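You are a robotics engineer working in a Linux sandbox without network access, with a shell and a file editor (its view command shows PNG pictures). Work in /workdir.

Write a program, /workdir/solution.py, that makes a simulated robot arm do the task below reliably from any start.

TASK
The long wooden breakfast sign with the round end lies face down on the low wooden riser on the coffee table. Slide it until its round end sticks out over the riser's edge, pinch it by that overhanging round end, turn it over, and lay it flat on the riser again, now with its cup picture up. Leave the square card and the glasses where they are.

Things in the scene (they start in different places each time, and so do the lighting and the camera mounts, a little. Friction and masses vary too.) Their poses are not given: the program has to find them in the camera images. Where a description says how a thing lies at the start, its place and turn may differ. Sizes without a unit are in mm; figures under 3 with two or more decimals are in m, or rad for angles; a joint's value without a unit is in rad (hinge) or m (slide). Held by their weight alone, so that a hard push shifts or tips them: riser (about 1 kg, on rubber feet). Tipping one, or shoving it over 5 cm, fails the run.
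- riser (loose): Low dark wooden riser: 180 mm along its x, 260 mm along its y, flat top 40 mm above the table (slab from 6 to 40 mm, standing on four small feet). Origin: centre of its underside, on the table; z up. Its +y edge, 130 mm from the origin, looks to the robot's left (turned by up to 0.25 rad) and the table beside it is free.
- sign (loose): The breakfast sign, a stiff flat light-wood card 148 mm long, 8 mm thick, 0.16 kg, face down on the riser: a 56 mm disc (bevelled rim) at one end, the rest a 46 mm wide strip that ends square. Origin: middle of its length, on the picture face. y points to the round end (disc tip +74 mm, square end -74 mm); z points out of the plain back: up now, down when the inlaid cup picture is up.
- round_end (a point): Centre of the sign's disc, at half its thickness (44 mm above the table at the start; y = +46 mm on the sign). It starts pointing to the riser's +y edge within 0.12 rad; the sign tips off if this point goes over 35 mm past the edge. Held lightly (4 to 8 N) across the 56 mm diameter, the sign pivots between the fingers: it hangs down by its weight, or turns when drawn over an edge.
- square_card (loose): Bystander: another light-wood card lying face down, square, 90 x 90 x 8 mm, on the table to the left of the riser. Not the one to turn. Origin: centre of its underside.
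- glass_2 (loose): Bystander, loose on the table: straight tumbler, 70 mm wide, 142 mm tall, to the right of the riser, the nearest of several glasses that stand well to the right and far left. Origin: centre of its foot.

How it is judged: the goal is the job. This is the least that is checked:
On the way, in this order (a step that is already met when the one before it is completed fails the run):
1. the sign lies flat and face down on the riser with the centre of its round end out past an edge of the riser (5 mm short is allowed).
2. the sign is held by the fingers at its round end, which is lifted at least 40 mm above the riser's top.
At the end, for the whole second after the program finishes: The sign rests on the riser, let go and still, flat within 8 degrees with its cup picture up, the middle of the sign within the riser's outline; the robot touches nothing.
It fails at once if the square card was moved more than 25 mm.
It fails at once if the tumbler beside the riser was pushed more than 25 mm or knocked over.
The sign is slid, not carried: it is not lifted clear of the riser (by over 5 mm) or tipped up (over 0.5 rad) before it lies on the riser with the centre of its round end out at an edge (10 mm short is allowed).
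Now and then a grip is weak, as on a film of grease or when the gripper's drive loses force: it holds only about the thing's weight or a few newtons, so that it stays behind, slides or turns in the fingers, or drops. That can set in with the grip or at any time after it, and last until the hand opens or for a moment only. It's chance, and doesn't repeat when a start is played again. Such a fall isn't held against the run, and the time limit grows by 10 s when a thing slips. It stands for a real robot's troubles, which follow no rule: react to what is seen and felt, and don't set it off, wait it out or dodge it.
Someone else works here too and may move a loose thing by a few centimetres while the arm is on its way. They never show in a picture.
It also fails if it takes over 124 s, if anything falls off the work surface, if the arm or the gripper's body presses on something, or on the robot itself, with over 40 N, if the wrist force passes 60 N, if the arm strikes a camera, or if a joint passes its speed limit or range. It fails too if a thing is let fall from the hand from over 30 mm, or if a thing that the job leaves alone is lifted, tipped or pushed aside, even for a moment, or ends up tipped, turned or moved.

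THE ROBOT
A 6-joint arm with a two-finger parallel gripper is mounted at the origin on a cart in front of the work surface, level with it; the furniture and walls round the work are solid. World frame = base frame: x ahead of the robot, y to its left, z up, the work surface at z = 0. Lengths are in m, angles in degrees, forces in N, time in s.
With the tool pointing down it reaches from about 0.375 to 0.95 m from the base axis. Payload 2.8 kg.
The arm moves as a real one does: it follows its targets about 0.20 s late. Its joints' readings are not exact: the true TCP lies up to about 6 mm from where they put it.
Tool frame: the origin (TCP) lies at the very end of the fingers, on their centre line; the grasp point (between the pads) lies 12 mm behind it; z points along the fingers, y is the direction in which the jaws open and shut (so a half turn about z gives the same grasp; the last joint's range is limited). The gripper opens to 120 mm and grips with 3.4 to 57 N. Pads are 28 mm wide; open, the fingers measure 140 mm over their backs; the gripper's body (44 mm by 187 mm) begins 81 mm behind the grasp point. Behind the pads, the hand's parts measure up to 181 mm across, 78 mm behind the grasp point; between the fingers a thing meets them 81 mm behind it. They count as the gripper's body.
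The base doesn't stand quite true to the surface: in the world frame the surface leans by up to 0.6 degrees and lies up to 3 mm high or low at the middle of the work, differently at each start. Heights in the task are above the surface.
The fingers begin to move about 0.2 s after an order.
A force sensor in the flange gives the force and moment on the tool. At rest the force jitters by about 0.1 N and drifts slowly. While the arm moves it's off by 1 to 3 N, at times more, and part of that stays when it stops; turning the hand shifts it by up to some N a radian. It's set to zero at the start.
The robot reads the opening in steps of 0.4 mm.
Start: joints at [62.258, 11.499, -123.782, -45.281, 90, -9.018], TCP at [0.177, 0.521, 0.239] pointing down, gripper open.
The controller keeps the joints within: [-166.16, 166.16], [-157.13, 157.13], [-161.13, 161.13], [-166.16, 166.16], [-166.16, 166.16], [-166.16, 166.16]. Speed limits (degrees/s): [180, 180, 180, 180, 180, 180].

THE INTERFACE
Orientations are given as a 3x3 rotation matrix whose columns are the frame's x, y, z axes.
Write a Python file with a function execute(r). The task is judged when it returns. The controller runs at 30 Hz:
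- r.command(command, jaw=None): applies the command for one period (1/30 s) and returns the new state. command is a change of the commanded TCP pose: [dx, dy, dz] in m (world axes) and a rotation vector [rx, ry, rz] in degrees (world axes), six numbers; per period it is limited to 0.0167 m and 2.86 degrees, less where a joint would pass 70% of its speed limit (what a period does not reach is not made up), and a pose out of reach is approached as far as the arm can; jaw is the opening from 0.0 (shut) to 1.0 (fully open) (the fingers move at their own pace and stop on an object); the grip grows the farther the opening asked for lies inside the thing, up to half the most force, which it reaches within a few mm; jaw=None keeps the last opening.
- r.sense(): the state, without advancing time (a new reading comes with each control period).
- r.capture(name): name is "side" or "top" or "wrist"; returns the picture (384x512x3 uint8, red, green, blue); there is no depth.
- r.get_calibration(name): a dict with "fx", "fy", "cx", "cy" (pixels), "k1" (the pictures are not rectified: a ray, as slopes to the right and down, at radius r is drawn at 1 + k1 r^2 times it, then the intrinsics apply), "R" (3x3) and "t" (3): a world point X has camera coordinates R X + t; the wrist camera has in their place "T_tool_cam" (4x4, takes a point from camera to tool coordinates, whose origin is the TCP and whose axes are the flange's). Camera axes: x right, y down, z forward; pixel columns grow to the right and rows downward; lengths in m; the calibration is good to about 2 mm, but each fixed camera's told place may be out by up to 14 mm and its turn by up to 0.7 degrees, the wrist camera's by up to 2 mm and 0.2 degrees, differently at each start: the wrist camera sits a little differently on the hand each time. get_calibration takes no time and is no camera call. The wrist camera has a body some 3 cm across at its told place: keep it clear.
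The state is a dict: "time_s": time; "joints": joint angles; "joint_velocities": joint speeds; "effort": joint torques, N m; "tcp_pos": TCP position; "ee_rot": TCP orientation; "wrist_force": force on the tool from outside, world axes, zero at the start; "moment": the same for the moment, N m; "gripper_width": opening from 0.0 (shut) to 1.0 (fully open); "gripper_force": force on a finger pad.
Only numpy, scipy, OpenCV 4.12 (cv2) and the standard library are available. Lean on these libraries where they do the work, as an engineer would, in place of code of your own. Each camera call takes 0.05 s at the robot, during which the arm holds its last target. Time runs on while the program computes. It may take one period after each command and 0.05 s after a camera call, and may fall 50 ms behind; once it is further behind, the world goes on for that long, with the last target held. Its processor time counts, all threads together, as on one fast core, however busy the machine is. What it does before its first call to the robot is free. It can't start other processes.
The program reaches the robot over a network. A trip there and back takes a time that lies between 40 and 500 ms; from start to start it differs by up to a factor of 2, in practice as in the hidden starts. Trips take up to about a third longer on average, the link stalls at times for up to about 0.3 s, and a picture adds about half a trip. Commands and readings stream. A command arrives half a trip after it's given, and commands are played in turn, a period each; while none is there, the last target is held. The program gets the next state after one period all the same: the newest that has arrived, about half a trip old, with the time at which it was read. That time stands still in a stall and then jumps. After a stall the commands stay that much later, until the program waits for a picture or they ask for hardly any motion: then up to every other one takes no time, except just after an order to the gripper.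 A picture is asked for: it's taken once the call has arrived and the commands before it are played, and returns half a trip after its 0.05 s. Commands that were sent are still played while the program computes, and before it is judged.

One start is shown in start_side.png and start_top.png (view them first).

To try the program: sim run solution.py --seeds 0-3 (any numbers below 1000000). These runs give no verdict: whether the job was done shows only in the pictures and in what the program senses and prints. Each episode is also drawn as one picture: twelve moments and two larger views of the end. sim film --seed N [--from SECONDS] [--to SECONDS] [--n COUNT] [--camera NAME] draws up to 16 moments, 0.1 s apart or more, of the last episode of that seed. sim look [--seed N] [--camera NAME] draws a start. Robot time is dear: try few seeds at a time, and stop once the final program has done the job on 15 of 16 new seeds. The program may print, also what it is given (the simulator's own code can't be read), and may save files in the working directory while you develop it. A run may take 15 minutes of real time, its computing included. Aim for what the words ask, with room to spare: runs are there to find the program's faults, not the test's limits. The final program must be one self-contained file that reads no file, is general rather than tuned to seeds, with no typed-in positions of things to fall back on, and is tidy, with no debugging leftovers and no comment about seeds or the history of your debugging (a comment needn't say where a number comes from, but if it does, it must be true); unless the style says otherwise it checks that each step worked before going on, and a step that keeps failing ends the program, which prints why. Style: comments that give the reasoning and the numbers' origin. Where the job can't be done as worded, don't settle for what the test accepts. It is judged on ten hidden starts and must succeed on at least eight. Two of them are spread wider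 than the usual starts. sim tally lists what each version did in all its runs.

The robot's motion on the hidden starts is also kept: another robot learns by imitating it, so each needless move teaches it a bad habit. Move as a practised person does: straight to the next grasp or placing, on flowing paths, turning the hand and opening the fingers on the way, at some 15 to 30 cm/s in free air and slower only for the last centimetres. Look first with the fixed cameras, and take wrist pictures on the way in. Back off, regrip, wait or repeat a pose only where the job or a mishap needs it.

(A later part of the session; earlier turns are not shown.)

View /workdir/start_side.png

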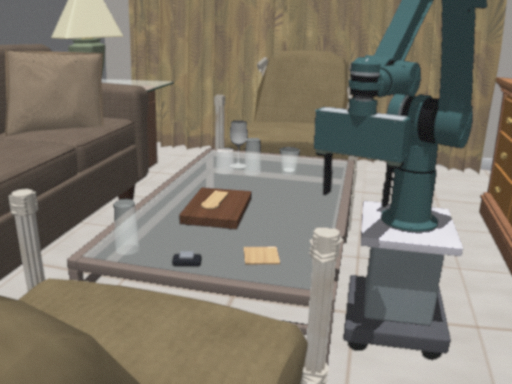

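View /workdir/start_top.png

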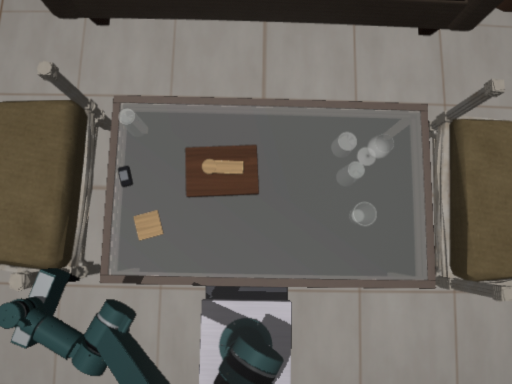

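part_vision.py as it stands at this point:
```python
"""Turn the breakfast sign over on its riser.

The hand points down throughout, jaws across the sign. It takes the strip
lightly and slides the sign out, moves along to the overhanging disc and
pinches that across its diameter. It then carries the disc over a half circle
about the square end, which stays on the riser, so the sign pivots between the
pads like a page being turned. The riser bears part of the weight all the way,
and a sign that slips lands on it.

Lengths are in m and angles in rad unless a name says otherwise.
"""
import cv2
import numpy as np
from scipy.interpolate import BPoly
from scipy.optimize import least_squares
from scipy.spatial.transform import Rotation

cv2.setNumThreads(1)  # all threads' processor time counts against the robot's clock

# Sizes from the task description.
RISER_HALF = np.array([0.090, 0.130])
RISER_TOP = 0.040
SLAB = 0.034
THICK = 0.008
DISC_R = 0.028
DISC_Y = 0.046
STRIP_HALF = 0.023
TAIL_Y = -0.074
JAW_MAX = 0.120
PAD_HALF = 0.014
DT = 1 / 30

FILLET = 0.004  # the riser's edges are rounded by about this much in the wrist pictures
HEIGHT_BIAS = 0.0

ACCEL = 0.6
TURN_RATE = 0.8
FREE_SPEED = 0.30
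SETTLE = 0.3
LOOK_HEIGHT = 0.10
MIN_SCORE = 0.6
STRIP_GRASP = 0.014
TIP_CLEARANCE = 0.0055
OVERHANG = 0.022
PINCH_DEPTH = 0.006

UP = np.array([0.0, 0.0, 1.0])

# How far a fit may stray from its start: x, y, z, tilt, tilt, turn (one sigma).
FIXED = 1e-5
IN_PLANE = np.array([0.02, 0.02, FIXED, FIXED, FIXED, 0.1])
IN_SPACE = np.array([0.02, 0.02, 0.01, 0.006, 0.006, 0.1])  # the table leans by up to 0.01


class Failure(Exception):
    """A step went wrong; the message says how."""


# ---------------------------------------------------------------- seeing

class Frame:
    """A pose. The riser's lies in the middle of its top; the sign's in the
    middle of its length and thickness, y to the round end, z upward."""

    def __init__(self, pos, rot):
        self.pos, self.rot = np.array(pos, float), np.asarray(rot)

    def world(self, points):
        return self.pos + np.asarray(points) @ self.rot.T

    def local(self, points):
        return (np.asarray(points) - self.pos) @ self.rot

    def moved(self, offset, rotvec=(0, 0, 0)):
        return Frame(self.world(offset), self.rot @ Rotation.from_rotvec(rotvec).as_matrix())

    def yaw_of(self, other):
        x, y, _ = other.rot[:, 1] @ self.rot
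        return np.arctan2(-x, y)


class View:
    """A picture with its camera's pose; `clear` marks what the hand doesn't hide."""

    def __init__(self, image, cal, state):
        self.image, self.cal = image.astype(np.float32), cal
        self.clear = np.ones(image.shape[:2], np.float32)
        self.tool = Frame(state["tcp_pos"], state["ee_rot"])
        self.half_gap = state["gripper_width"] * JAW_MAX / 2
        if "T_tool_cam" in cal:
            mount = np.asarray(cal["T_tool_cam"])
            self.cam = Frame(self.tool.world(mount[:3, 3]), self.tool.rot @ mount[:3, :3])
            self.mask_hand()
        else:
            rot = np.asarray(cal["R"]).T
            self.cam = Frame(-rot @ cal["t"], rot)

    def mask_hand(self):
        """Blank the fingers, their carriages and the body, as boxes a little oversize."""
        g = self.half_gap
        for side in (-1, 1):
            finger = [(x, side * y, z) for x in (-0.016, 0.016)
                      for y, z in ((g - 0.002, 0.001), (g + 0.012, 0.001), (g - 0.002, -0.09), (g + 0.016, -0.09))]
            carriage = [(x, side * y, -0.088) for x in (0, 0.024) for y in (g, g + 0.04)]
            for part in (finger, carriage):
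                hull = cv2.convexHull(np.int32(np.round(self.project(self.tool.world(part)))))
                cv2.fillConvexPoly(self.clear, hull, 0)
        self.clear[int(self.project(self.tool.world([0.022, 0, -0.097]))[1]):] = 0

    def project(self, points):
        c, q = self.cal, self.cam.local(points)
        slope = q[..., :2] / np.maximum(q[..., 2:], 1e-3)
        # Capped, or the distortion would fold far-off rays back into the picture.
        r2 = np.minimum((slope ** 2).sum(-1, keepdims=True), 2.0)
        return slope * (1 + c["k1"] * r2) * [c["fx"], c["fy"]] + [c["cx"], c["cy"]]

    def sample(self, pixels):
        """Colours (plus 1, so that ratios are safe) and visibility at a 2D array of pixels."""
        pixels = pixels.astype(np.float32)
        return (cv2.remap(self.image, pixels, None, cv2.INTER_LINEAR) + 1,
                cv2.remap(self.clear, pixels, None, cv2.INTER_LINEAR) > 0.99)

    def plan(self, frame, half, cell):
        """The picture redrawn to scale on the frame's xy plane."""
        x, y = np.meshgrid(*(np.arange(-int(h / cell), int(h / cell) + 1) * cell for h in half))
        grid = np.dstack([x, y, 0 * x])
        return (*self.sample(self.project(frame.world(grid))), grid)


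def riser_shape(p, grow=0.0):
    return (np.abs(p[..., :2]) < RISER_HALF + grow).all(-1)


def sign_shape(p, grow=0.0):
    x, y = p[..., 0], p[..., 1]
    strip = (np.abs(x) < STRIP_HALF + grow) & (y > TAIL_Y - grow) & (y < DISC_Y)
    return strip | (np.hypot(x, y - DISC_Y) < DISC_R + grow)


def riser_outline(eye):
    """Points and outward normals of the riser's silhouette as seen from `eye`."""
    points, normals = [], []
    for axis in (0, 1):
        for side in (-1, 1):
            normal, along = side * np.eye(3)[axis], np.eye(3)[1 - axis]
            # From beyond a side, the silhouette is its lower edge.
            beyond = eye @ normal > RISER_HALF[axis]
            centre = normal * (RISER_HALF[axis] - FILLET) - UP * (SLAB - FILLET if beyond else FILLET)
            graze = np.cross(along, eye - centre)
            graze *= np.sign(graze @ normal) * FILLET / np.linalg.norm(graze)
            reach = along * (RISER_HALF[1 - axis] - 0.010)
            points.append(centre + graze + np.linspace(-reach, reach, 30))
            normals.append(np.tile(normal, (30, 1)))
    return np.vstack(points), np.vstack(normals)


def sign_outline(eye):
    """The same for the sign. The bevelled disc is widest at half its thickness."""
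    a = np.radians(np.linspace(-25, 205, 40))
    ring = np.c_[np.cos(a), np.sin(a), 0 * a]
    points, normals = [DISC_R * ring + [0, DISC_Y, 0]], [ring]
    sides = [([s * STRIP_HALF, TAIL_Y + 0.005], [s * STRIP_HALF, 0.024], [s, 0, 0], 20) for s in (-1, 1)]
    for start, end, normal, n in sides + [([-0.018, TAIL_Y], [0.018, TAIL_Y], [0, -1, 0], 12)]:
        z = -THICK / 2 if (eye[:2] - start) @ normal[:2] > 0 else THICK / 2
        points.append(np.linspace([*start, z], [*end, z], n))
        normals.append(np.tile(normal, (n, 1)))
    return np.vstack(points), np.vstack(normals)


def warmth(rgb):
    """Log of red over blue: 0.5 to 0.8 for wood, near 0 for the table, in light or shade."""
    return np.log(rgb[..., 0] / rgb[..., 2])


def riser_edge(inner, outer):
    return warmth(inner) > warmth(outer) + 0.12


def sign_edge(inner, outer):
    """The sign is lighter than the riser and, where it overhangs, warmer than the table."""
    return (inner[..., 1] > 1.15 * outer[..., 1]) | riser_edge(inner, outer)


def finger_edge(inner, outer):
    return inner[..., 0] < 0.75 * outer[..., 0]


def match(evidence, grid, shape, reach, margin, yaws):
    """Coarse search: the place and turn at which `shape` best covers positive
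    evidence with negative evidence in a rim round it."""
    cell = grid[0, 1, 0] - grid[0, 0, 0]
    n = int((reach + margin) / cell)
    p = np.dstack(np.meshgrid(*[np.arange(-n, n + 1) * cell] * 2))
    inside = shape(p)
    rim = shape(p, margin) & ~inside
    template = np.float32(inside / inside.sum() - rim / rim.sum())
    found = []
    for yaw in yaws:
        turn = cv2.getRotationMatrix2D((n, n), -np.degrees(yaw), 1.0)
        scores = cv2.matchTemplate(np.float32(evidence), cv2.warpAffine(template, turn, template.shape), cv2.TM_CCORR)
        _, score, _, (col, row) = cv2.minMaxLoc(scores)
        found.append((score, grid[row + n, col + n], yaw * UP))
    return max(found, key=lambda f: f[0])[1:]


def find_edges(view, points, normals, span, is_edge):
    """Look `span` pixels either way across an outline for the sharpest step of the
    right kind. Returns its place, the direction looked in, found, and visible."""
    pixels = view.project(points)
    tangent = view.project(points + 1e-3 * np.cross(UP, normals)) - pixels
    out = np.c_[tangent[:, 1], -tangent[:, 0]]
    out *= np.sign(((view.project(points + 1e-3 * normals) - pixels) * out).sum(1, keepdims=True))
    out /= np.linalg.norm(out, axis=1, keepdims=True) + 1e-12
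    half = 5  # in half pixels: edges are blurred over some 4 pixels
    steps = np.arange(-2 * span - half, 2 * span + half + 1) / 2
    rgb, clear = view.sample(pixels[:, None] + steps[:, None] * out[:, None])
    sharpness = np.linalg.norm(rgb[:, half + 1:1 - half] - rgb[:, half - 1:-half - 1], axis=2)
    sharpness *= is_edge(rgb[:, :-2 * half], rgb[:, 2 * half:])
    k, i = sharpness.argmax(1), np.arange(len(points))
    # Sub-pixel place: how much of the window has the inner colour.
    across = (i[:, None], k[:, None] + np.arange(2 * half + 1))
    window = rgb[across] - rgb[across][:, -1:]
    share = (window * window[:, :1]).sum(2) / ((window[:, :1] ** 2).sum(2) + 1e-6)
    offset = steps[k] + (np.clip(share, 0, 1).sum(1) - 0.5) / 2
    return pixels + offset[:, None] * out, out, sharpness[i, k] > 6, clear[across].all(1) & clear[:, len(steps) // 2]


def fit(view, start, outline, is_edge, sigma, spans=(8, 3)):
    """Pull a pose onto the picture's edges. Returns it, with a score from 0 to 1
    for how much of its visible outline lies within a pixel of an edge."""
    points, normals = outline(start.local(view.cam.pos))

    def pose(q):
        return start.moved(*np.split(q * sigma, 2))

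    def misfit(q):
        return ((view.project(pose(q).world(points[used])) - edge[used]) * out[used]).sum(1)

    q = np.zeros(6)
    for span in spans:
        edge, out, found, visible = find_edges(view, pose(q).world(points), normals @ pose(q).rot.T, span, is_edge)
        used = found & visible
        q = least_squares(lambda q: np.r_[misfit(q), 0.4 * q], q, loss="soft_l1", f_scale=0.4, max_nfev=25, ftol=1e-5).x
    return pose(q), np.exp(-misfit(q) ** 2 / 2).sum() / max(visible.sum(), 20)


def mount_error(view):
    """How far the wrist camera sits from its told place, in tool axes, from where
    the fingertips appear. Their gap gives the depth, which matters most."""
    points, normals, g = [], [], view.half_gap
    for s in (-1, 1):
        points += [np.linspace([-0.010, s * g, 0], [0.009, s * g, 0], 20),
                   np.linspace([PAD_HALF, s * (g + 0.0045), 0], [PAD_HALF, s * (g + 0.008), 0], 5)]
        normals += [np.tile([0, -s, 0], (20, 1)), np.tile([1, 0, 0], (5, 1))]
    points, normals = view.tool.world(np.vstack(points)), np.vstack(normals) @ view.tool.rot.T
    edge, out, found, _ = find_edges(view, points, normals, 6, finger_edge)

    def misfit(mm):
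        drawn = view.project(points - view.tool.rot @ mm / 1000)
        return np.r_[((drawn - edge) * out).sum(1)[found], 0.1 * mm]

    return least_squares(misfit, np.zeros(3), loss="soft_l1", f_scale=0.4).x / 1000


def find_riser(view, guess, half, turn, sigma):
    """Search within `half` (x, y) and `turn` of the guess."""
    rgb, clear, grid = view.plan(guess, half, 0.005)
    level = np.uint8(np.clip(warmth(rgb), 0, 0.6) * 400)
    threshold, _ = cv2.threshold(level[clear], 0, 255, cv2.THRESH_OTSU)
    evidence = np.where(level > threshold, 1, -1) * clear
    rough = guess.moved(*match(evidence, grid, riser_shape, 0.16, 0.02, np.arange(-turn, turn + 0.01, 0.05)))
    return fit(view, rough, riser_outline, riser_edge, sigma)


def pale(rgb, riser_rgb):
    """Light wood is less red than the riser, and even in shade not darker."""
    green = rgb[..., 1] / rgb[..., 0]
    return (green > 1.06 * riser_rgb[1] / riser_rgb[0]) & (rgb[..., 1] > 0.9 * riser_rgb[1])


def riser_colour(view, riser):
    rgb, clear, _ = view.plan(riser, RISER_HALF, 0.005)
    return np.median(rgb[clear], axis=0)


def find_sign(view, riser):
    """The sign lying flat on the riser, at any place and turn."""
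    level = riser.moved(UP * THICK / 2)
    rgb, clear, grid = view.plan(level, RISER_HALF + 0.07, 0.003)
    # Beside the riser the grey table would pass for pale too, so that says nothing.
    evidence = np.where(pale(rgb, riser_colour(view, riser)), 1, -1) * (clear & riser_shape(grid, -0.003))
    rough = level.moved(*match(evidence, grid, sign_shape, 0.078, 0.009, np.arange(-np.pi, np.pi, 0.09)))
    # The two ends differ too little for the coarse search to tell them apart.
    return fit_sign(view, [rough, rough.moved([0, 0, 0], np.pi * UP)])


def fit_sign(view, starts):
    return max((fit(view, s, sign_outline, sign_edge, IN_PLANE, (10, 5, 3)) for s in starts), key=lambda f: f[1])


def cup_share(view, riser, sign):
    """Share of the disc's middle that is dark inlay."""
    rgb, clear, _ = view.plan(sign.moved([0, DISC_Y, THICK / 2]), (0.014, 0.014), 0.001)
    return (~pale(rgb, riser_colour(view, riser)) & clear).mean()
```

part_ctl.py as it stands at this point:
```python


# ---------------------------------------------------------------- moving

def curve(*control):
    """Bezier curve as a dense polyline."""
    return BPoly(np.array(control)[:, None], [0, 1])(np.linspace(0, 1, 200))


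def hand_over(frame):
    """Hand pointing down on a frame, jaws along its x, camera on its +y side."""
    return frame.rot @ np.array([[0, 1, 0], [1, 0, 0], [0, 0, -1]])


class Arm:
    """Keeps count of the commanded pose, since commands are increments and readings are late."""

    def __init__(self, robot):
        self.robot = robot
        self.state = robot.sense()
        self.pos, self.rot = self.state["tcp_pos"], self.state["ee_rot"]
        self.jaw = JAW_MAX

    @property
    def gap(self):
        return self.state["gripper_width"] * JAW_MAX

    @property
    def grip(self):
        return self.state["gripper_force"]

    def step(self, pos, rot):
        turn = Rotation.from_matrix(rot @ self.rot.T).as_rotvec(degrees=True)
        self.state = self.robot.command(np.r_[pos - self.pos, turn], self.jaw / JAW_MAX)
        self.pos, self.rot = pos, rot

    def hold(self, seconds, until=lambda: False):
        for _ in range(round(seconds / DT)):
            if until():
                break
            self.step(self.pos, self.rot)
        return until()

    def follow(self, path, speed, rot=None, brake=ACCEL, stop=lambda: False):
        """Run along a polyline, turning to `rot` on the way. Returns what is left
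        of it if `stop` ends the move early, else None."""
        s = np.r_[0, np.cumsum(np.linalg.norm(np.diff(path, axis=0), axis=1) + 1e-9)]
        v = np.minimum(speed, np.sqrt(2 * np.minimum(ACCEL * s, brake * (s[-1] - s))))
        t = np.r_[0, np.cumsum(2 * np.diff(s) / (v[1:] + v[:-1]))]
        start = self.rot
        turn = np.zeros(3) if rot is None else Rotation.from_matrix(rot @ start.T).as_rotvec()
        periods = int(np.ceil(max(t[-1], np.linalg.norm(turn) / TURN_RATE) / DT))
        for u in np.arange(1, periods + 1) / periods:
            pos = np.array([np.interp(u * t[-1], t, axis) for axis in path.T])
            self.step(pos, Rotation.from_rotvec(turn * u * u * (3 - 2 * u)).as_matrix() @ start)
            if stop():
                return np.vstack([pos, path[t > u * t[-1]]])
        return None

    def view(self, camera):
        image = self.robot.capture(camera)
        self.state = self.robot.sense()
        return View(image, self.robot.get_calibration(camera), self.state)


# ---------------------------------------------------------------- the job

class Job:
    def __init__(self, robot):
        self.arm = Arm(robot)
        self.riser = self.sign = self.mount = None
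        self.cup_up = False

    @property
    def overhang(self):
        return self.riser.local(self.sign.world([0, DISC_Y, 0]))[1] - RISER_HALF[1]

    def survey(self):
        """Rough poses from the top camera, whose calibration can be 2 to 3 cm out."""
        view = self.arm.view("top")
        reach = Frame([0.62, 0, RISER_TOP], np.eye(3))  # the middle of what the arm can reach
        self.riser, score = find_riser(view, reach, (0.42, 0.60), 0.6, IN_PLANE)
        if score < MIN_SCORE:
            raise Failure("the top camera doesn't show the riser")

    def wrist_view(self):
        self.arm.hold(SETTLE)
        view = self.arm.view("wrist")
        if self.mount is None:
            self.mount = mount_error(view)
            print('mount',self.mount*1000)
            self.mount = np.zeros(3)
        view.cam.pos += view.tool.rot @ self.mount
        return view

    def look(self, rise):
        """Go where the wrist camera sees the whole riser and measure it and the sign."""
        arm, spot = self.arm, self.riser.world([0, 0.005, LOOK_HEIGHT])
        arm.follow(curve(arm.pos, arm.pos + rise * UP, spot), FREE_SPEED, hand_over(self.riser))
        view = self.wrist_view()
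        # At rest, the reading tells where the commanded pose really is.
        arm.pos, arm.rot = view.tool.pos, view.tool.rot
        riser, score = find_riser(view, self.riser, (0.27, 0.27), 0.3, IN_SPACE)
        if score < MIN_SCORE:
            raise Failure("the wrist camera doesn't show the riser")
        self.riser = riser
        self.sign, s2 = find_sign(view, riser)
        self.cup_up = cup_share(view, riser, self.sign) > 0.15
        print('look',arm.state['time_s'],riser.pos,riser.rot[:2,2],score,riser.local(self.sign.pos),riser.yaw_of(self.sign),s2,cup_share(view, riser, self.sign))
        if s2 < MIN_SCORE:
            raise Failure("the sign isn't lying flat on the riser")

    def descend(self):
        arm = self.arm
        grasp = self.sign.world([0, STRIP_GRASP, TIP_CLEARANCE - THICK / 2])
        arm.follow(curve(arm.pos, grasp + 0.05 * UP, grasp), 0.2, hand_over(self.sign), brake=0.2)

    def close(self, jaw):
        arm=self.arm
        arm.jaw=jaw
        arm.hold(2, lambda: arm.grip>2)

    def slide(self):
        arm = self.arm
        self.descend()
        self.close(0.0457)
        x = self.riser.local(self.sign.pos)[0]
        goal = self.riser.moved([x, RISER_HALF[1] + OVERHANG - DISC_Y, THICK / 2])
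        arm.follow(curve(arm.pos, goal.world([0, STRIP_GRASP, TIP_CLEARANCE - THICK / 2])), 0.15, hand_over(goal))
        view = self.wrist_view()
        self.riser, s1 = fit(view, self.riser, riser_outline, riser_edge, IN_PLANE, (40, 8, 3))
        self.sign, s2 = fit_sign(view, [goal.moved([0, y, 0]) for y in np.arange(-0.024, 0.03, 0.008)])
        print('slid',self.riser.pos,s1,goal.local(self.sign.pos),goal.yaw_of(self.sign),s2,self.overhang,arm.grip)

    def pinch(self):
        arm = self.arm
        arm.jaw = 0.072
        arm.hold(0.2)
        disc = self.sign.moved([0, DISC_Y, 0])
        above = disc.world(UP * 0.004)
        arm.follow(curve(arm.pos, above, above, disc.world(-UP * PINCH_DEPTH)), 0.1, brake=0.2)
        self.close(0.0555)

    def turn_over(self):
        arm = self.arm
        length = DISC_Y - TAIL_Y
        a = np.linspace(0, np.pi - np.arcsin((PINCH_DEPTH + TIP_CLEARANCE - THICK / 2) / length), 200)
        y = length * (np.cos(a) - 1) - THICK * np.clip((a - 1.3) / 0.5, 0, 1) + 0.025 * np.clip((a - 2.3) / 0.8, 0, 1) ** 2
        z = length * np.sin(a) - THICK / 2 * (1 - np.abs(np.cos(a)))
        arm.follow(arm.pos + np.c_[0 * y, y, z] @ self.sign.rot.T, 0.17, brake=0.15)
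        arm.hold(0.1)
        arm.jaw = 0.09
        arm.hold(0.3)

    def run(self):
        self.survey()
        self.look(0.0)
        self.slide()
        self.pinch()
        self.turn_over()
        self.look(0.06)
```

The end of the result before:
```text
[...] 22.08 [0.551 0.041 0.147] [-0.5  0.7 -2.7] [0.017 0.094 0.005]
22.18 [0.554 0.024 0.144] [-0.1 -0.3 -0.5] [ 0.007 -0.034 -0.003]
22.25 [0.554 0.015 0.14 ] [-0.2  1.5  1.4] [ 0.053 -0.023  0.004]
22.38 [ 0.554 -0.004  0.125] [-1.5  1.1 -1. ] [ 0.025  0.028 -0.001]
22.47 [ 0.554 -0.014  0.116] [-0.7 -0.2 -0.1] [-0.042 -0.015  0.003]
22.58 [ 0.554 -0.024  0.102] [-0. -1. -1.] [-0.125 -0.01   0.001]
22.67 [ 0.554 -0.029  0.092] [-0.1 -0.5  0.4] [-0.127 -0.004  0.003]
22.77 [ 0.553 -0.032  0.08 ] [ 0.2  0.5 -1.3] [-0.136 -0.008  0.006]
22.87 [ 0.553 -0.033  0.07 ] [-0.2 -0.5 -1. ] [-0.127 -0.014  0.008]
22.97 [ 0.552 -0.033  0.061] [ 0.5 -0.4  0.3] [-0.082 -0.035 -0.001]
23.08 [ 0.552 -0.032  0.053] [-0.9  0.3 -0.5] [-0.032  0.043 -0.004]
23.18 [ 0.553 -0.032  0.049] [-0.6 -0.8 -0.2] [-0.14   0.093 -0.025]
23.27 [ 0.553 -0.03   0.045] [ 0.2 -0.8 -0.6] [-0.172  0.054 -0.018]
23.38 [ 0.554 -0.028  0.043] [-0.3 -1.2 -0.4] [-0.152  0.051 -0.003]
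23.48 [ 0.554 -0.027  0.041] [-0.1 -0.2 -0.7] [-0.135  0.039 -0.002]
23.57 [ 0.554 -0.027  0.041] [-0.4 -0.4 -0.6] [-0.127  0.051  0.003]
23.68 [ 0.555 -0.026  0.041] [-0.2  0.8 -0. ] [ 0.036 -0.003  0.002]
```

```bash
cd /workdir; python3 -c "
import pickle,numpy as np
np.set_printoptions(precision=4,suppress=True,linewidth=200)
for f in ('d/r224940769.pkl','d/r224940929.pkl'):
  log,pics=pickle.load(open(f,'rb'))
  i=[k for k,l in enumerate(log) if l['jaw']<.4][-1]
  for l in log[i-40:i+42:3]: print('%.2f'%l['time_s'],l['cmd'],l['tcp_pos'],l['wrist_force'].round(1))
  print(pics[2][3]['tcp_pos'])
  i=[k for k,l in enumerate(log) if l['time_s']>pics[1][3]['time_s']][0]
  print(pics[1][3]['tcp_pos'],log[i+2]['tcp_pos'])
  for l in log[i+22:i+64:3]: print('%.2f'%l['time_s'],l['cmd'],l['tcp_pos'],l['wrist_force'].round(1))
"
```

```text
12.37 [ 0.4249 -0.571  -0.1986] [ 0.6021 -0.0501  0.0402] [-0.1 -1.1 -1.1]
12.46 [ 0.425  -0.5706 -0.1986] [ 0.6021 -0.0501  0.0403] [ 0.6 -1.2 -1.1]
12.53 [ 0.4259 -0.5659 -0.1986] [ 0.6021 -0.0501  0.0403] [ 0.2 -1.3 -0.8]
12.64 [ 0.428  -0.5554 -0.1985] [ 0.6021 -0.0501  0.0402] [-0.1 -1.4 -0.8]
12.77 [ 0.4308 -0.5409 -0.1985] [ 0.6021 -0.0501  0.0402] [ 0.1 -1.1 -0.9]
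12.85 [ 0.4336 -0.5264 -0.1984] [ 0.6021 -0.0501  0.0403] [-0.  -1.2 -0.8]
12.96 [ 0.4364 -0.5119 -0.1983] [ 0.6022 -0.0497  0.0402] [ 0.8 -1.3 -0.8]
13.05 [ 0.4393 -0.4973 -0.1982] [ 0.6024 -0.0464  0.0403] [ 0.6 -1.4  0.3]
13.18 [ 0.4421 -0.4829 -0.1982] [ 0.6031 -0.0355  0.0403] [-0.2 -2.5  3.7]
13.26 [ 0.4441 -0.4724 -0.1981] [ 0.6047 -0.0245  0.0404] [-0.5  0.   2.7]
13.36 [ 0.4451 -0.4677 -0.1981] [ 0.6072 -0.0106  0.0407] [-0.2 -0.4 -2.1]
13.46 [ 0.4451 -0.4672 -0.1981] [0.6117 0.0032 0.0424] [ 0.5 -1.  -0.6]
13.57 [ 0.4451 -0.4672 -0.1981] [0.6146 0.0185 0.0415] [-0.3 -0.2 -2.2]
13.67 [ 0.4451 -0.4672 -0.1981] [0.6173 0.0324 0.0409] [ 0.4 -0.9 -1.4]
14.43 [ 0.4451 -0.4672 -0.1981] [0.6221 0.0533 0.0408] [ 0.3 -1.2  1.9]
14.53 [ 0.4451 -0.4672 -0.1981] [0.6221 0.0534 0.0408] [ 0.  -1.2  2.1]
14.62 [ 0.4454 -0.466  -0.198 ] [0.6221 0.0534 0.0408] [ 0.1 -1.1  2.8]
14.72 [ 0.447  -0.4596 -0.1975] [0.6221 0.0534 0.0408] [ 0.4 -1.4  2.9]
14.81 [ 0.4493 -0.4504 -0.1968] [0.6221 0.0534 0.0408] [ 0.  -1.4  3. ]
14.93 [ 0.4512 -0.4428 -0.1967] [0.6213 0.0539 0.0399] [-0.6 -0.8 -0.2]
15.02 [ 0.4524 -0.4376 -0.1989] [0.621  0.0541 0.0395] [-0.1 -0.6  0.3]
15.12 [ 0.4526 -0.4367 -0.2028] [0.6208 0.0555 0.0394] [-1.3 -0.7  0.1]
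15.22 [ 0.4526 -0.4367 -0.2051] [0.6228 0.0608 0.0406] [ 0.8 -0.6  0.3]
15.33 [ 0.4526 -0.4367 -0.2055] [0.6254 0.0691 0.0415] [-0.2  0.2  0.3]
15.42 [ 0.4526 -0.4367 -0.2055] [0.6268 0.0753 0.0414] [ 0.4 -0.3  0.5]
15.51 [ 0.4526 -0.4367 -0.2055] [0.6283 0.0805 0.0402] [-0.4  0.9  0.8]
15.62 [ 0.4526 -0.4367 -0.2055] [0.6276 0.0831 0.0361] [ 0.4 -0.6  0.5]
15.73 [ 0.4526 -0.4367 -0.2055] [0.6267 0.0839 0.0325] [-0.  -0.6  0.4]
[0.622  0.0531 0.0408]
[ 0.6088 -0.047   0.1442] [ 0.609  -0.0472  0.1441]
4.97 [ 0.4252 -0.5709 -0.1804] [ 0.6098 -0.0488  0.1256] [-0.3 -0.4  0.7]
5.07 [ 0.425  -0.571  -0.1878] [ 0.6071 -0.049   0.1101] [-0.2 -0.3 -0.1]
5.17 [ 0.4249 -0.571  -0.1933] [ 0.6062 -0.0493  0.0962] [-0.2 -0.5 -0.3]
5.24 [ 0.4249 -0.571  -0.1968] [ 0.6053 -0.0494  0.086 ] [-0.2  0.2 -0.1]
5.35 [ 0.4249 -0.571  -0.1983] [ 0.6045 -0.0495  0.073 ] [-0.7  0.3  0.5]
5.47 [ 0.4249 -0.571  -0.1986] [ 0.6029 -0.0497  0.0616] [-0.1 -0.9  0.2]
5.57 [ 0.4249 -0.571  -0.1986] [ 0.6023 -0.05    0.0542] [-0.1  0.3  0.7]
5.64 [ 0.4249 -0.571  -0.1986] [ 0.6014 -0.0499  0.0491] [0.2 0.7 0.5]
5.76 [ 0.4249 -0.571  -0.1986] [ 0.6004 -0.05    0.0434] [ 0.2 -0.5  0.8]
5.83 [ 0.4249 -0.571  -0.1986] [ 0.5999 -0.05    0.0412] [ 0.  -0.3  0.8]
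5.97 [ 0.4249 -0.571  -0.1986] [ 0.5998 -0.05    0.0397] [-0.2  0.1  0.6]
6.06 [ 0.4249 -0.571  -0.1986] [ 0.5998 -0.05    0.0395] [-0.1 -0.2  0.7]
6.17 [ 0.4249 -0.571  -0.1987] [ 0.5998 -0.0501  0.0393] [-0.1  0.4  0.7]
6.28 [ 0.4249 -0.571  -0.1989] [ 0.6008 -0.0503  0.0398] [ 0.6 -0.9 -0. ]
12.82 [ 0.3764 -0.4747 -0.1992] [0.5534 0.0458 0.0396] [ 0.3 -0.  -0.7]
12.90 [ 0.3762 -0.4699 -0.1992] [0.5534 0.0458 0.0396] [ 0.1 -0.  -0.6]
12.99 [ 0.3756 -0.4591 -0.1991] [0.5534 0.0458 0.0396] [ 0.  -0.1 -0.6]
13.11 [ 0.3749 -0.4443 -0.199 ] [0.5534 0.0458 0.0396] [ 0.1 -0.4 -0.6]
13.22 [ 0.3741 -0.4295 -0.1989] [0.5534 0.0458 0.0396] [ 0.1 -0.4 -0.3]
13.28 [ 0.3734 -0.4146 -0.1987] [0.5534 0.0458 0.0396] [-0.2 -1.4  0. ]
13.43 [ 0.3726 -0.3998 -0.1986] [0.5528 0.051  0.0395] [-0.9 -2.6  3. ]
13.53 [ 0.3719 -0.3849 -0.1985] [0.5519 0.0606 0.0396] [ 0.3 -2.6  2.6]
13.62 [ 0.3711 -0.3702 -0.1983] [0.5503 0.0735 0.0396] [ 0.3 -3.4  6.3]
13.72 [ 0.3706 -0.3594 -0.1982] [0.5489 0.0863 0.0395] [-0.8 -3.4  6.5]
13.82 [ 0.3703 -0.3546 -0.1982] [0.5477 0.1024 0.0396] [ 0.5 -3.5  5.5]
13.93 [ 0.3703 -0.3542 -0.1982] [0.5465 0.1173 0.0397] [ 0.1 -1.5  3.2]
13.99 [ 0.3703 -0.3542 -0.1982] [0.5458 0.1276 0.0397] [-0.7 -0.9  0.9]
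14.10 [ 0.3703 -0.3542 -0.1982] [0.5458 0.1438 0.0406] [-1.2  0.5 -1.7]
14.81 [ 0.3703 -0.3542 -0.1982] [0.5468 0.1667 0.0403] [-1.3 -0.4 -1.8]
14.93 [ 0.3703 -0.3542 -0.1982] [0.5468 0.1667 0.0403] [-1.3 -0.3 -1.9]
14.99 [ 0.3703 -0.3529 -0.1981] [0.5468 0.1667 0.0403] [-1.2 -0.2 -1.9]
15.12 [ 0.37   -0.3465 -0.1976] [0.5468 0.1667 0.0403] [-1.2 -0.4 -2. ]
15.22 [ 0.3696 -0.3372 -0.197 ] [0.5468 0.1668 0.0403] [-1.3 -0.4 -1.9]
15.32 [ 0.3693 -0.3295 -0.197 ] [0.5472 0.1668 0.0406] [-1.2 -0.1 -0.2]
15.42 [ 0.3691 -0.3244 -0.1993] [0.5469 0.167  0.0404] [-0.4 -0.8 -0.7]
15.52 [ 0.3691 -0.3236 -0.2032] [0.5472 0.1697 0.0408] [ 0.5 -0.4 -0.4]
15.62 [ 0.3691 -0.3236 -0.2053] [0.5467 0.1758 0.041 ] [ 0.8 -0.2  0.2]
15.71 [ 0.3691 -0.3236 -0.2058] [0.5464 0.1823 0.0414] [ 0.8 -0.5 -0.6]
15.82 [ 0.3691 -0.3236 -0.2058] [0.5464 0.1907 0.0415] [-0.  -1.  -0.2]
15.90 [ 0.3691 -0.3236 -0.2058] [0.5458 0.1942 0.0395] [-1.1  0.1  0.2]
16.02 [ 0.3691 -0.3236 -0.2058] [0.5438 0.1961 0.0344] [-1.1 -0.5 -1.2]
16.12 [ 0.3691 -0.3236 -0.2058] [0.5439 0.1966 0.0324] [-1.1 -0.2 -0.2]
[0.5467 0.1667 0.0403]
[0.5814 0.0492 0.1469] [0.5816 0.049  0.1468]
4.61 [ 0.3777 -0.475  -0.1768] [0.5753 0.0483 0.1289] [-0.2  0.7  0.2]
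4.68 [ 0.3769 -0.4751 -0.1849] [0.5712 0.0481 0.1184] [-0.1 -0.4  0.1]
4.81 [ 0.3766 -0.4751 -0.1911] [0.5649 0.0477 0.1   ] [-0.4  0.7 -0.3]
4.88 [ 0.3765 -0.4751 -0.1953] [0.562  0.0474 0.0898] [-0.7  0.3 -0.3]
5.02 [ 0.3764 -0.4751 -0.1975] [0.5587 0.047  0.0742] [ 0.4 -0.1 -0.4]
5.12 [ 0.3764 -0.4751 -0.198 ] [0.5569 0.0465 0.0634] [ 0.3 -0.2 -0.3]
5.21 [ 0.3764 -0.4751 -0.198 ] [0.5556 0.0459 0.0565] [-1.  -0.3 -0.5]
5.32 [ 0.3764 -0.4751 -0.198 ] [0.5544 0.0453 0.0495] [ 0.3 -0.8  0.8]
5.42 [ 0.3764 -0.4751 -0.198 ] [0.5538 0.0449 0.045 ] [-0.1 -0.2 -0.1]
5.50 [ 0.3764 -0.4751 -0.198 ] [0.5536 0.0447 0.0427] [-0.3 -0.3 -0.6]
5.62 [ 0.3764 -0.4751 -0.198 ] [0.5535 0.0445 0.0414] [ 0.4  0.  -0.5]
5.71 [ 0.3764 -0.4751 -0.198 ] [0.5536 0.0444 0.0411] [0.4 0.2 0.3]
5.82 [ 0.3764 -0.4751 -0.1981] [0.5536 0.0444 0.041 ] [0.8 0.  0.4]
5.91 [ 0.3764 -0.4751 -0.1982] [0.5535 0.0446 0.0409] [-0.2  0.1 -0.4]
```

```bash
cd /workdir; python3 - <<'E'
s=open('part_vision.py').read()
a=s.index('FILLET ='); b=s.index('UP = np.array')
s=s[:a]+'''# Seeing.
FILLET = 0.004  # rounding of the riser's edges, estimated from wrist pictures
# What the fingertip fit reads for a true mount. Its z was set by touching the
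# riser, after which the height seen agreed with the height felt within 1 mm.
MOUNT_BIAS = np.array([-0.001, 0.0, 0.0042])
MIN_SCORE = 0.6  # true outlines score 0.8 or more in a full view, wrong ones under 0.4
MIN_CLOSE_SCORE = 0.45  # about 0.7 when true in the cropped view after the slide
LOOK_HEIGHT = 0.10  # from here the wrist camera just takes in the whole riser
SETTLE = 0.3  # s; the arm lags, and a picture taken on the move is 3 to 4 mm out

# Handling.
TIP_CLEARANCE = 0.0035  # over the riser: room for 1.5 mm of wander, 4.5 mm of pad on the sign
STRIP_GRASP = 0.014  # just behind the disc, whose shoulders catch the pads if the grip slips
OVERHANG = 0.022  # of the disc's centre: the pads need 14 mm, the sign tips at 35 mm
OVERHANG_SLACK = 0.005
PINCH_DEPTH = 0.007  # disc centre behind the fingertips; shallow, so they can lay it down low
# Pad friction stops a hanging sign short of upright (17 degrees short at 6.5 N),
# and from there its end skids instead of turning. So the hand pinches leaning
# back and straightens at the top of the arc, which takes the sign past upright.
LEAN = np.radians(32)
# Openings, from the measured force curves.
STRIP_JAW = 0.04588  # about 2.5 N: ample to drag 1.6 N of weight, too little to drag the riser
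DISC_JAW = 0.05540  # about 4.7 N, at the free-turning end of the 4 to 8 N that lets it pivot
DISC_GRIP = 4.7  # N
DISC_STIFFNESS = 11e3  # N of grip per m of opening
PASSING_JAW = 0.076  # 10 mm clear of the disc on either side
EMPTY = 0.3  # N; empty fingers read 0
BLOCKED = 12.0  # N upward; well above the sensor's 1 to 3 N of error in motion

# Motion, in m/s, m/s^2 and rad/s.
FREE_SPEED = 0.30
WORK_SPEED = 0.16
ACCEL = 0.6
SOFT_BRAKE = 0.2  # takes the last 2 cm at under 9 cm/s
TURN_RATE = 1.1  # the controller clips at 1.5
LEVER = 0.12  # turning the hand counts as travel of a point this far up it

ATTEMPTS = 5  # at some 15 s each, inside the time limit

'''+s[b:]
s=s.replace('''    return least_squares(misfit, np.zeros(3), loss="soft_l1", f_scale=0.4).x / 1000
''','''    if found.mean() < 0.75:
        return np.zeros(3)
    seen = least_squares(misfit, np.zeros(3), loss="soft_l1", f_scale=0.4).x / 1000
    return np.clip(seen - MOUNT_BIAS, -0.003, 0.003)  # the mount is good to 2 mm; more is a bad fit
''')
s=s.replace('''def fit_sign(view, starts):
    return max((fit(view, s, sign_outline, sign_edge, IN_PLANE, (10, 5, 3)) for s in starts), key=lambda f: f[1])
''','''def best_fit(view, starts, outline, is_edge):
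    return max((fit(view, s, outline, is_edge, IN_PLANE, (12, 5, 3)) for s in starts), key=lambda f: f[1])
''').replace("fit_sign(view, [rough, rough.moved([0, 0, 0], np.pi * UP)])","best_fit(view, [rough, rough.moved([0, 0, 0], np.pi * UP)], sign_outline, sign_edge)")
open('part_vision.py','w').write(s)
E
cat > part_ctl.py <<'E'


# ---------------------------------------------------------------- moving

def ease(u):
    u = np.clip(u, 0, 1)
    return u * u * (3 - 2 * u)


def hand_over(frame):
    """Hand pointing down on a frame, jaws along its x, camera on its +y side."""
    return frame.rot @ np.array([[0, 1, 0], [1, 0, 0], [0, 0, -1]])


def never():
    return False


class Arm:
    """Keeps count of the commanded pose, since commands are increments and readings are late."""

    def __init__(self, robot):
        self.robot = robot
        self.state = robot.sense()
        self.pos, self.rot = self.state["tcp_pos"], self.state["ee_rot"]
        self.jaw = JAW_MAX

    @property
    def gap(self):
        return self.state["gripper_width"] * JAW_MAX

    @property
    def grip(self):
        return self.state["gripper_force"]

    def blocked(self):
        return self.state["wrist_force"][2] > BLOCKED

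    def step(self, pos, rot):
        turn = Rotation.from_matrix(rot @ self.rot.T).as_rotvec(degrees=True)
        self.state = self.robot.command(np.r_[pos - self.pos, turn], self.jaw / JAW_MAX)
        self.pos, self.rot = pos, rot

    def hold(self, seconds, until=never):
        for _ in range(round(seconds / DT)):
            if until():
                break
            self.step(self.pos, self.rot)
        return until()

    def follow(self, path, rots, speed, brake=ACCEL, stop=never):
        """Run through dense poses from rest to rest. Returns the index of the
        next pose if `stop` ends the move early, else None."""
        angle = (rots[1:] * rots[:-1].inv()).magnitude()
        ds = np.hypot(np.linalg.norm(np.diff(path, axis=0), axis=1), LEVER * angle) + 1e-9
        s = np.r_[0, np.cumsum(ds)]
        v = np.minimum(speed, np.sqrt(2 * np.minimum(ACCEL * s, brake * (s[-1] - s))))
        t = np.r_[0, np.cumsum(np.maximum(2 * ds / (v[1:] + v[:-1]), angle / TURN_RATE))]
        times = np.linspace(0, t[-1], int(t[-1] / DT) + 2)[1:]
        points = np.column_stack([np.interp(times, t, axis) for axis in path.T])
        for time, pos, rot in zip(times, points, Slerp(t, rots)(times).as_matrix()):
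            self.step(pos, rot)
            if stop():
                return np.searchsorted(t, time)
        return None

    def move(self, control, rot, speed, brake=ACCEL, stop=never):
        """A Bezier curve from here by the control points, turning to `rot` on the way."""
        u = np.linspace(0, 1, 200)
        path = BPoly(np.array([self.pos, *control])[:, None], [0, 1])(u)
        rots = Slerp([0, 1], Rotation.from_matrix([self.rot, rot]))(ease(u))
        self.follow(path, rots, speed, brake, stop)

    def view(self, camera):
        image = self.robot.capture(camera)
        self.state = self.robot.sense()
        return View(image, self.robot.get_calibration(camera), self.state)


# ---------------------------------------------------------------- the job

class Job:
    def __init__(self, robot):
        self.arm = Arm(robot)
        self.riser = self.sign = self.mount = None

    def survey(self):
        """The riser's rough pose from the top camera, which can be 2 to 3 cm out."""
        reach = Frame([0.62, 0, RISER_TOP], np.eye(3))  # the search covers all the arm can reach
        riser, score = find_riser(self.arm.view("top"), reach, (0.45, 0.60), 0.6, IN_PLANE)
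        if score < MIN_SCORE:
            raise Failure("the top camera doesn't show the riser")
        self.riser = riser

    def wrist_view(self):
        self.arm.hold(SETTLE)
        view = self.arm.view("wrist")
        if self.mount is None:
            self.mount = mount_error(view)
        view.cam.pos += view.tool.rot @ self.mount
        return view

    def look(self):
        """Open the hand, go above the riser, and measure it and the sign. This is
        the way in as well as the way out. Returns whether the cup is up."""
        if self.riser is None:
            self.survey()
        arm, spot = self.arm, self.riser.world([0, 0.005, LOOK_HEIGHT])
        arm.jaw = JAW_MAX
        # From low down, rise before going sideways.
        via = arm.pos + UP * max(0.6 * (spot - arm.pos)[2], 0)
        arm.move([via, spot], hand_over(self.riser), FREE_SPEED)
        view = self.wrist_view()
        # At rest the reading shows where the commanded pose is; at the start the arm sagged 4 mm below it.
        arm.pos, arm.rot = view.tool.pos, view.tool.rot
        riser, score = find_riser(view, self.riser, (0.27, 0.27), 0.3, IN_SPACE)
        if score < MIN_SCORE:
            self.riser = None
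            raise Failure("the wrist camera doesn't show the riser")
        self.riser = riser
        self.sign, score = find_sign(view, riser)
        if score < MIN_SCORE or not riser_shape(riser.local(self.sign.pos)):
            raise Failure("the sign isn't lying flat on the riser")
        return cup_share(view, riser, self.sign) > 0.17  # the cup reads about 0.35, the back 0

    def at_edge(self):
        """Whether the round end sticks out as far as it should, with room to turn over."""
        x, y, _ = self.riser.local(self.sign.world([0, DISC_Y, 0]))
        return (abs(y - RISER_HALF[1] - OVERHANG) < OVERHANG_SLACK
                and abs(x) < 0.045 and abs(self.riser.yaw_of(self.sign)) < 0.12)

    def close(self, jaw, force, what):
        """Close until the pads feel `force` at the expected width."""
        arm = self.arm
        arm.jaw = jaw

        def holding():
            return arm.grip > force and arm.gap < jaw + 0.0015

        # The slowest link, a stall and the fingers' travel come to under 2 s.
        arm.hold(2.0, lambda: holding() or arm.blocked())
        if arm.blocked():
            raise Failure(f"the fingers came down on something at the {what}")
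        if not holding():
            raise Failure(f"no grip on the {what}: {arm.grip:.1f} N at {arm.gap * 1000:.1f} mm")

    def slide(self):
        """Take the strip lightly and draw the sign along the riser to its +y edge."""
        arm = self.arm
        if abs(self.riser.yaw_of(self.sign)) > 1.8:
            raise Failure("the sign points away from the edge, beyond the wrist's range")
        # Wide open on the way down, in case the sign has been moved since the picture.
        grasp = Frame(self.sign.world([0, STRIP_GRASP, TIP_CLEARANCE - THICK / 2]), hand_over(self.sign))
        arm.move([grasp.pos + 0.05 * UP, grasp.pos], grasp.rot, FREE_SPEED, SOFT_BRAKE, arm.blocked)
        self.close(STRIP_JAW, 1.0, "strip")
        for _ in range(3):
            x = np.clip(self.riser.local(self.sign.pos)[0], -0.03, 0.03)
            goal = self.riser.moved([x, RISER_HALF[1] + OVERHANG - DISC_Y, THICK / 2])
            arm.move([goal.world(self.sign.local(arm.pos))], goal.rot @ self.sign.rot.T @ arm.rot, WORK_SPEED)
            # Measure before letting go, as the sign may be out too far to stay. Only
            # their ends show now, so the fits start from a row of places along y.
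            view = self.wrist_view()
            shifts = [[0, y, 0] for y in np.linspace(-0.045, 0.045, 7)]
            riser, riser_score = best_fit(view, map(self.riser.moved, shifts), riser_outline, riser_edge)
            sign, sign_score = best_fit(view, map(goal.moved, shifts), sign_outline, sign_edge)
            if min(riser_score, sign_score) < MIN_CLOSE_SCORE:
                break
            self.riser, self.sign = riser, sign
            if self.at_edge():
                return
        arm.move([grasp.pos], grasp.rot, WORK_SPEED)  # back to where it lay safely
        raise Failure("the round end didn't come to the edge")

    def pinch(self):
        """Pinch the overhanging disc across its diameter, the hand leaning back."""
        arm = self.arm
        arm.jaw = PASSING_JAW
        arm.hold(0.1)  # so that the pads are off the strip before the hand leaves
        rot = hand_over(self.sign.moved([0, 0, 0], [-LEAN, 0, 0]))
        tip = self.sign.world([0, DISC_Y, 0]) + PINCH_DEPTH * rot[:, 2]
        # Arriving along the fingers keeps their tips clear of the riser's edge.
        via = tip - 0.5 * np.linalg.norm(tip - arm.pos) * rot[:, 2]
        arm.move([via, tip], rot, WORK_SPEED, 2 * SOFT_BRAKE, arm.blocked)
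        self.close(DISC_JAW, 3.0, "round end")

    def turn_over(self):
        """Carry the disc over the sign's square end and lay it down beyond."""
        arm, length = self.arm, DISC_Y - TAIL_Y
        # The arc ends with the fingertips just clear of the riser.
        end = PINCH_DEPTH + TIP_CLEARANCE - THICK / 2
        a = np.linspace(0, np.pi - np.arcsin(end / length), 300)
        # At the top the sign rolls from one edge of its square end onto the other.
        y = length * (np.cos(a) - 1) - THICK * ease((a - 1.2) / 0.7)
        z = length * np.sin(a) - THICK / 2 * (1 - np.abs(np.cos(a)))
        # 2 mm extra there lets that end swing through without jamming.
        z += 0.002 * np.sin(a) ** 4
        # Well past upright the end slides freely, and 35 mm of that centres the sign on the riser.
        y += 0.035 * ease((a - 2.0) / (a[-1] - 2.0))
        # The hand straightens between 57 and 115 degrees, where the sign's weight hardly turns it.
        lean = -LEAN * (1 - ease(a - 1.0))
        rots = Rotation.from_rotvec(np.outer(lean, self.sign.rot[:, 0])) * Rotation.from_matrix(hand_over(self.sign))
        path = self.sign.world(np.c_[0 * y, DISC_Y + y, z]) + rots.apply(PINCH_DEPTH * UP)

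        def lost():
            return arm.grip < EMPTY

        start = 0
        while start is not None and start < len(path) - 2:
            stopped = arm.follow(path[start:], rots[start:], WORK_SPEED, SOFT_BRAKE, lost)
            start = None if stopped is None else start + stopped
            # Opening on a sign that is still there would drop it, so make sure it has gone.
            if not arm.hold(0.5, lambda: not lost()):
                raise Failure("the sign slipped out of the fingers")
        arm.hold(0.15)  # the arm takes that much longer to arrive than the fingers to start

    def release(self):
        """Give the fingers a head start on the hand, so that they don't drag the sign."""
        self.arm.jaw = JAW_MAX
        self.arm.hold(0.15)

    def run(self):
        """Whatever goes wrong, a fresh look tells which step comes next."""
        for attempt in range(ATTEMPTS + 1):
            try:
                if self.look():
                    print("Done: the sign lies on the riser with its cup picture up.")
                    return
                if attempt == ATTEMPTS:
                    raise Failure("the sign is still face down")
                if not self.at_edge():
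                    self.slide()
                self.pinch()
                self.turn_over()
            except Failure as failure:
                print(f"Step failed: {failure}.")
            self.release()
        print("Stopped: the step above kept failing.")


def execute(r):
    Job(r).run()
E
sed -i 's/import Rotation$/import Rotation, Slerp/; /^DISC_GRIP/d; /^DISC_STIFF/d' part_vision.py
cat > dev_tail.py <<'E'
_fr,_fs,_bf,_me,_cs=find_riser,find_sign,best_fit,mount_error,cup_share
def find_riser(v,*a):
    o=_fr(v,*a); print(' riser',o[0].pos,o[0].rot[:2,2],'yaw %.2f sc %.2f'%(Frame([0,0,0],np.eye(3)).yaw_of(o[0]),o[1])); return o
def find_sign(v,r):
    o=_fs(v,r); print(' sign',r.local(o[0].pos)[:2],'yaw %.2f sc %.2f cup %.2f'%(r.yaw_of(o[0]),o[1],_cs(v,r,o[0]))); return o
def mount_error(v):
    o=_me(v); print(' mount',o*1000); return o
def best_fit(v,st,*a):
    st=list(st); o=_bf(v,st,*a)
    if len(st)>2: print('  close',st[len(st)//2].local(o[0].pos)[:2],'%.2f'%o[1])
    return o
def execute(r):
    r=Rec(r)
    try: Job(r).run()
    finally: r.save()
E
cat > mk.sh <<'E'
cat part_vision.py part_ctl.py > solution.py; cat solution.py dev_log.py dev_tail.py > dev.py
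E
sh mk.sh; sim run dev.py --seeds 2-5
```

```text
seed 2: ran (16.7 s, 0.28 s of it while the program computed)
  peaks (forces smoothed over 0.04 s; joint_speed as a share of its limit): {'wrist_N': 4.04, 'joint_speed': 0.3}
  printed:
     riser [ 0.606  -0.0562  0.04  ] [-0. -0.] yaw -0.21 sc 0.96
     mount [ 0.9312 -0.3959 -2.2607]
     riser [ 0.5908 -0.0612  0.0369] [ 0.0046 -0.005 ] yaw -0.21 sc 0.99
     sign [0.0059 0.0004] yaw -0.11 sc 0.85 cup 0.00
      close [-0.0006 -0.0002] 0.67
      close [-0.0001 -0.0016] 0.73
     riser [ 0.5899 -0.0594  0.0376] [ 0.0057 -0.0053] yaw -0.21 sc 1.00
     sign [ 0.0076 -0.0167] yaw -3.12 sc 0.95 cup 0.34
    Done: the sign lies on the riser with its cup picture up.
    /workdir/d/r225171523.pkl
seed 3: ran (16.43 s, 0.3 s of it while the program computed)
  peaks (forces smoothed over 0.04 s; joint_speed as a share of its limit): {'wrist_N': 9.2, 'joint_speed': 0.28}
  printed:
     riser [0.5796 0.0394 0.04  ] [-0. -0.] yaw 0.04 sc 0.98
     mount [-0.7159  0.0606 -0.8557]
     riser [0.5761 0.0474 0.0362] [-0.0021  0.0028] yaw 0.04 sc 0.99
     sign [-0.0245 -0.015 ] yaw -0.08 sc 0.90 cup 0.00
      close [ 0.0005 -0.    ] 0.70
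      close [ 0.0005 -0.0015] 0.63
     riser [0.5757 0.0494 0.0372] [-0.0024  0.0033] yaw 0.04 sc 0.99
     sign [-0.0244 -0.018 ] yaw -3.12 sc 0.95 cup 0.35
    Done: the sign lies on the riser with its cup picture up.
    /workdir/d/r225169297.pkl
seed 4: ran (16.28 s, 0.27 s of it while the program computed)
  peaks (forces smoothed over 0.04 s; joint_speed as a share of its limit): {'wrist_N': 6.08, 'joint_speed': 0.29}
  printed:
     riser [ 0.574 -0.028  0.04 ] [0. 0.] yaw -0.22 sc 0.98
     mount [-0.9008  0.1525 -3.    ]
     riser [ 0.5831 -0.0342  0.04  ] [0.0141 0.007 ] yaw -0.21 sc 0.99
     sign [ 0.0065 -0.0183] yaw -0.08 sc 0.82 cup 0.00
      close [-0.     -0.0001] 0.68
      close [ 0.0012 -0.002 ] 0.70
     riser [ 0.5828 -0.0326  0.0408] [0.0179 0.0067] yaw -0.21 sc 0.99
     sign [ 0.0067 -0.0173] yaw -3.13 sc 0.93 cup 0.34
    Done: the sign lies on the riser with its cup picture up.
    /workdir/d/r225171440.pkl
seed 5: ran (20.73 s, 0.38 s of it while the program computed)
  peaks (forces smoothed over 0.04 s; joint_speed as a share of its limit): {'wrist_N': 13.98, 'joint_speed': 0.29}
  printed:
     riser [ 0.5206 -0.0131  0.04  ] [-0.  0.] yaw -0.12 sc 0.99
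     mount [-1.9319 -0.4468 -2.6841]
     riser [ 0.5191 -0.015   0.0369] [ 0.0082 -0.0033] yaw -0.11 sc 0.99
     sign [-0.0269 -0.0177] yaw -0.11 sc 0.87 cup 0.00
      close [ 0.0009 -0.0001] 0.62
      close [0.0006 0.001 ] 0.84
    Step failed: the fingers came down on something at the round end.
     riser [ 0.5191 -0.0138  0.0375] [ 0.0069 -0.0036] yaw -0.11 sc 0.93
     sign [-0.0264  0.1076] yaw 0.00 sc 0.83 cup 0.00
     riser [ 0.5199 -0.0113  0.0383] [ 0.0079 -0.0028] yaw -0.11 sc 0.99
     sign [-0.0274 -0.0166] yaw -3.14 sc 0.90 cup 0.34
    Done: the sign lies on the riser with its cup picture up.
    /workdir/d/r225177672.pkl
seed 2 drawn, picture: /workdir/pics/film_9_2.png
seed 3 drawn, picture: /workdir/pics/film_9_3.png
seed 4 drawn, picture: /workdir/pics/film_9_4.png
seed 5 drawn, picture: /workdir/pics/film_9_5.png
4 run
```

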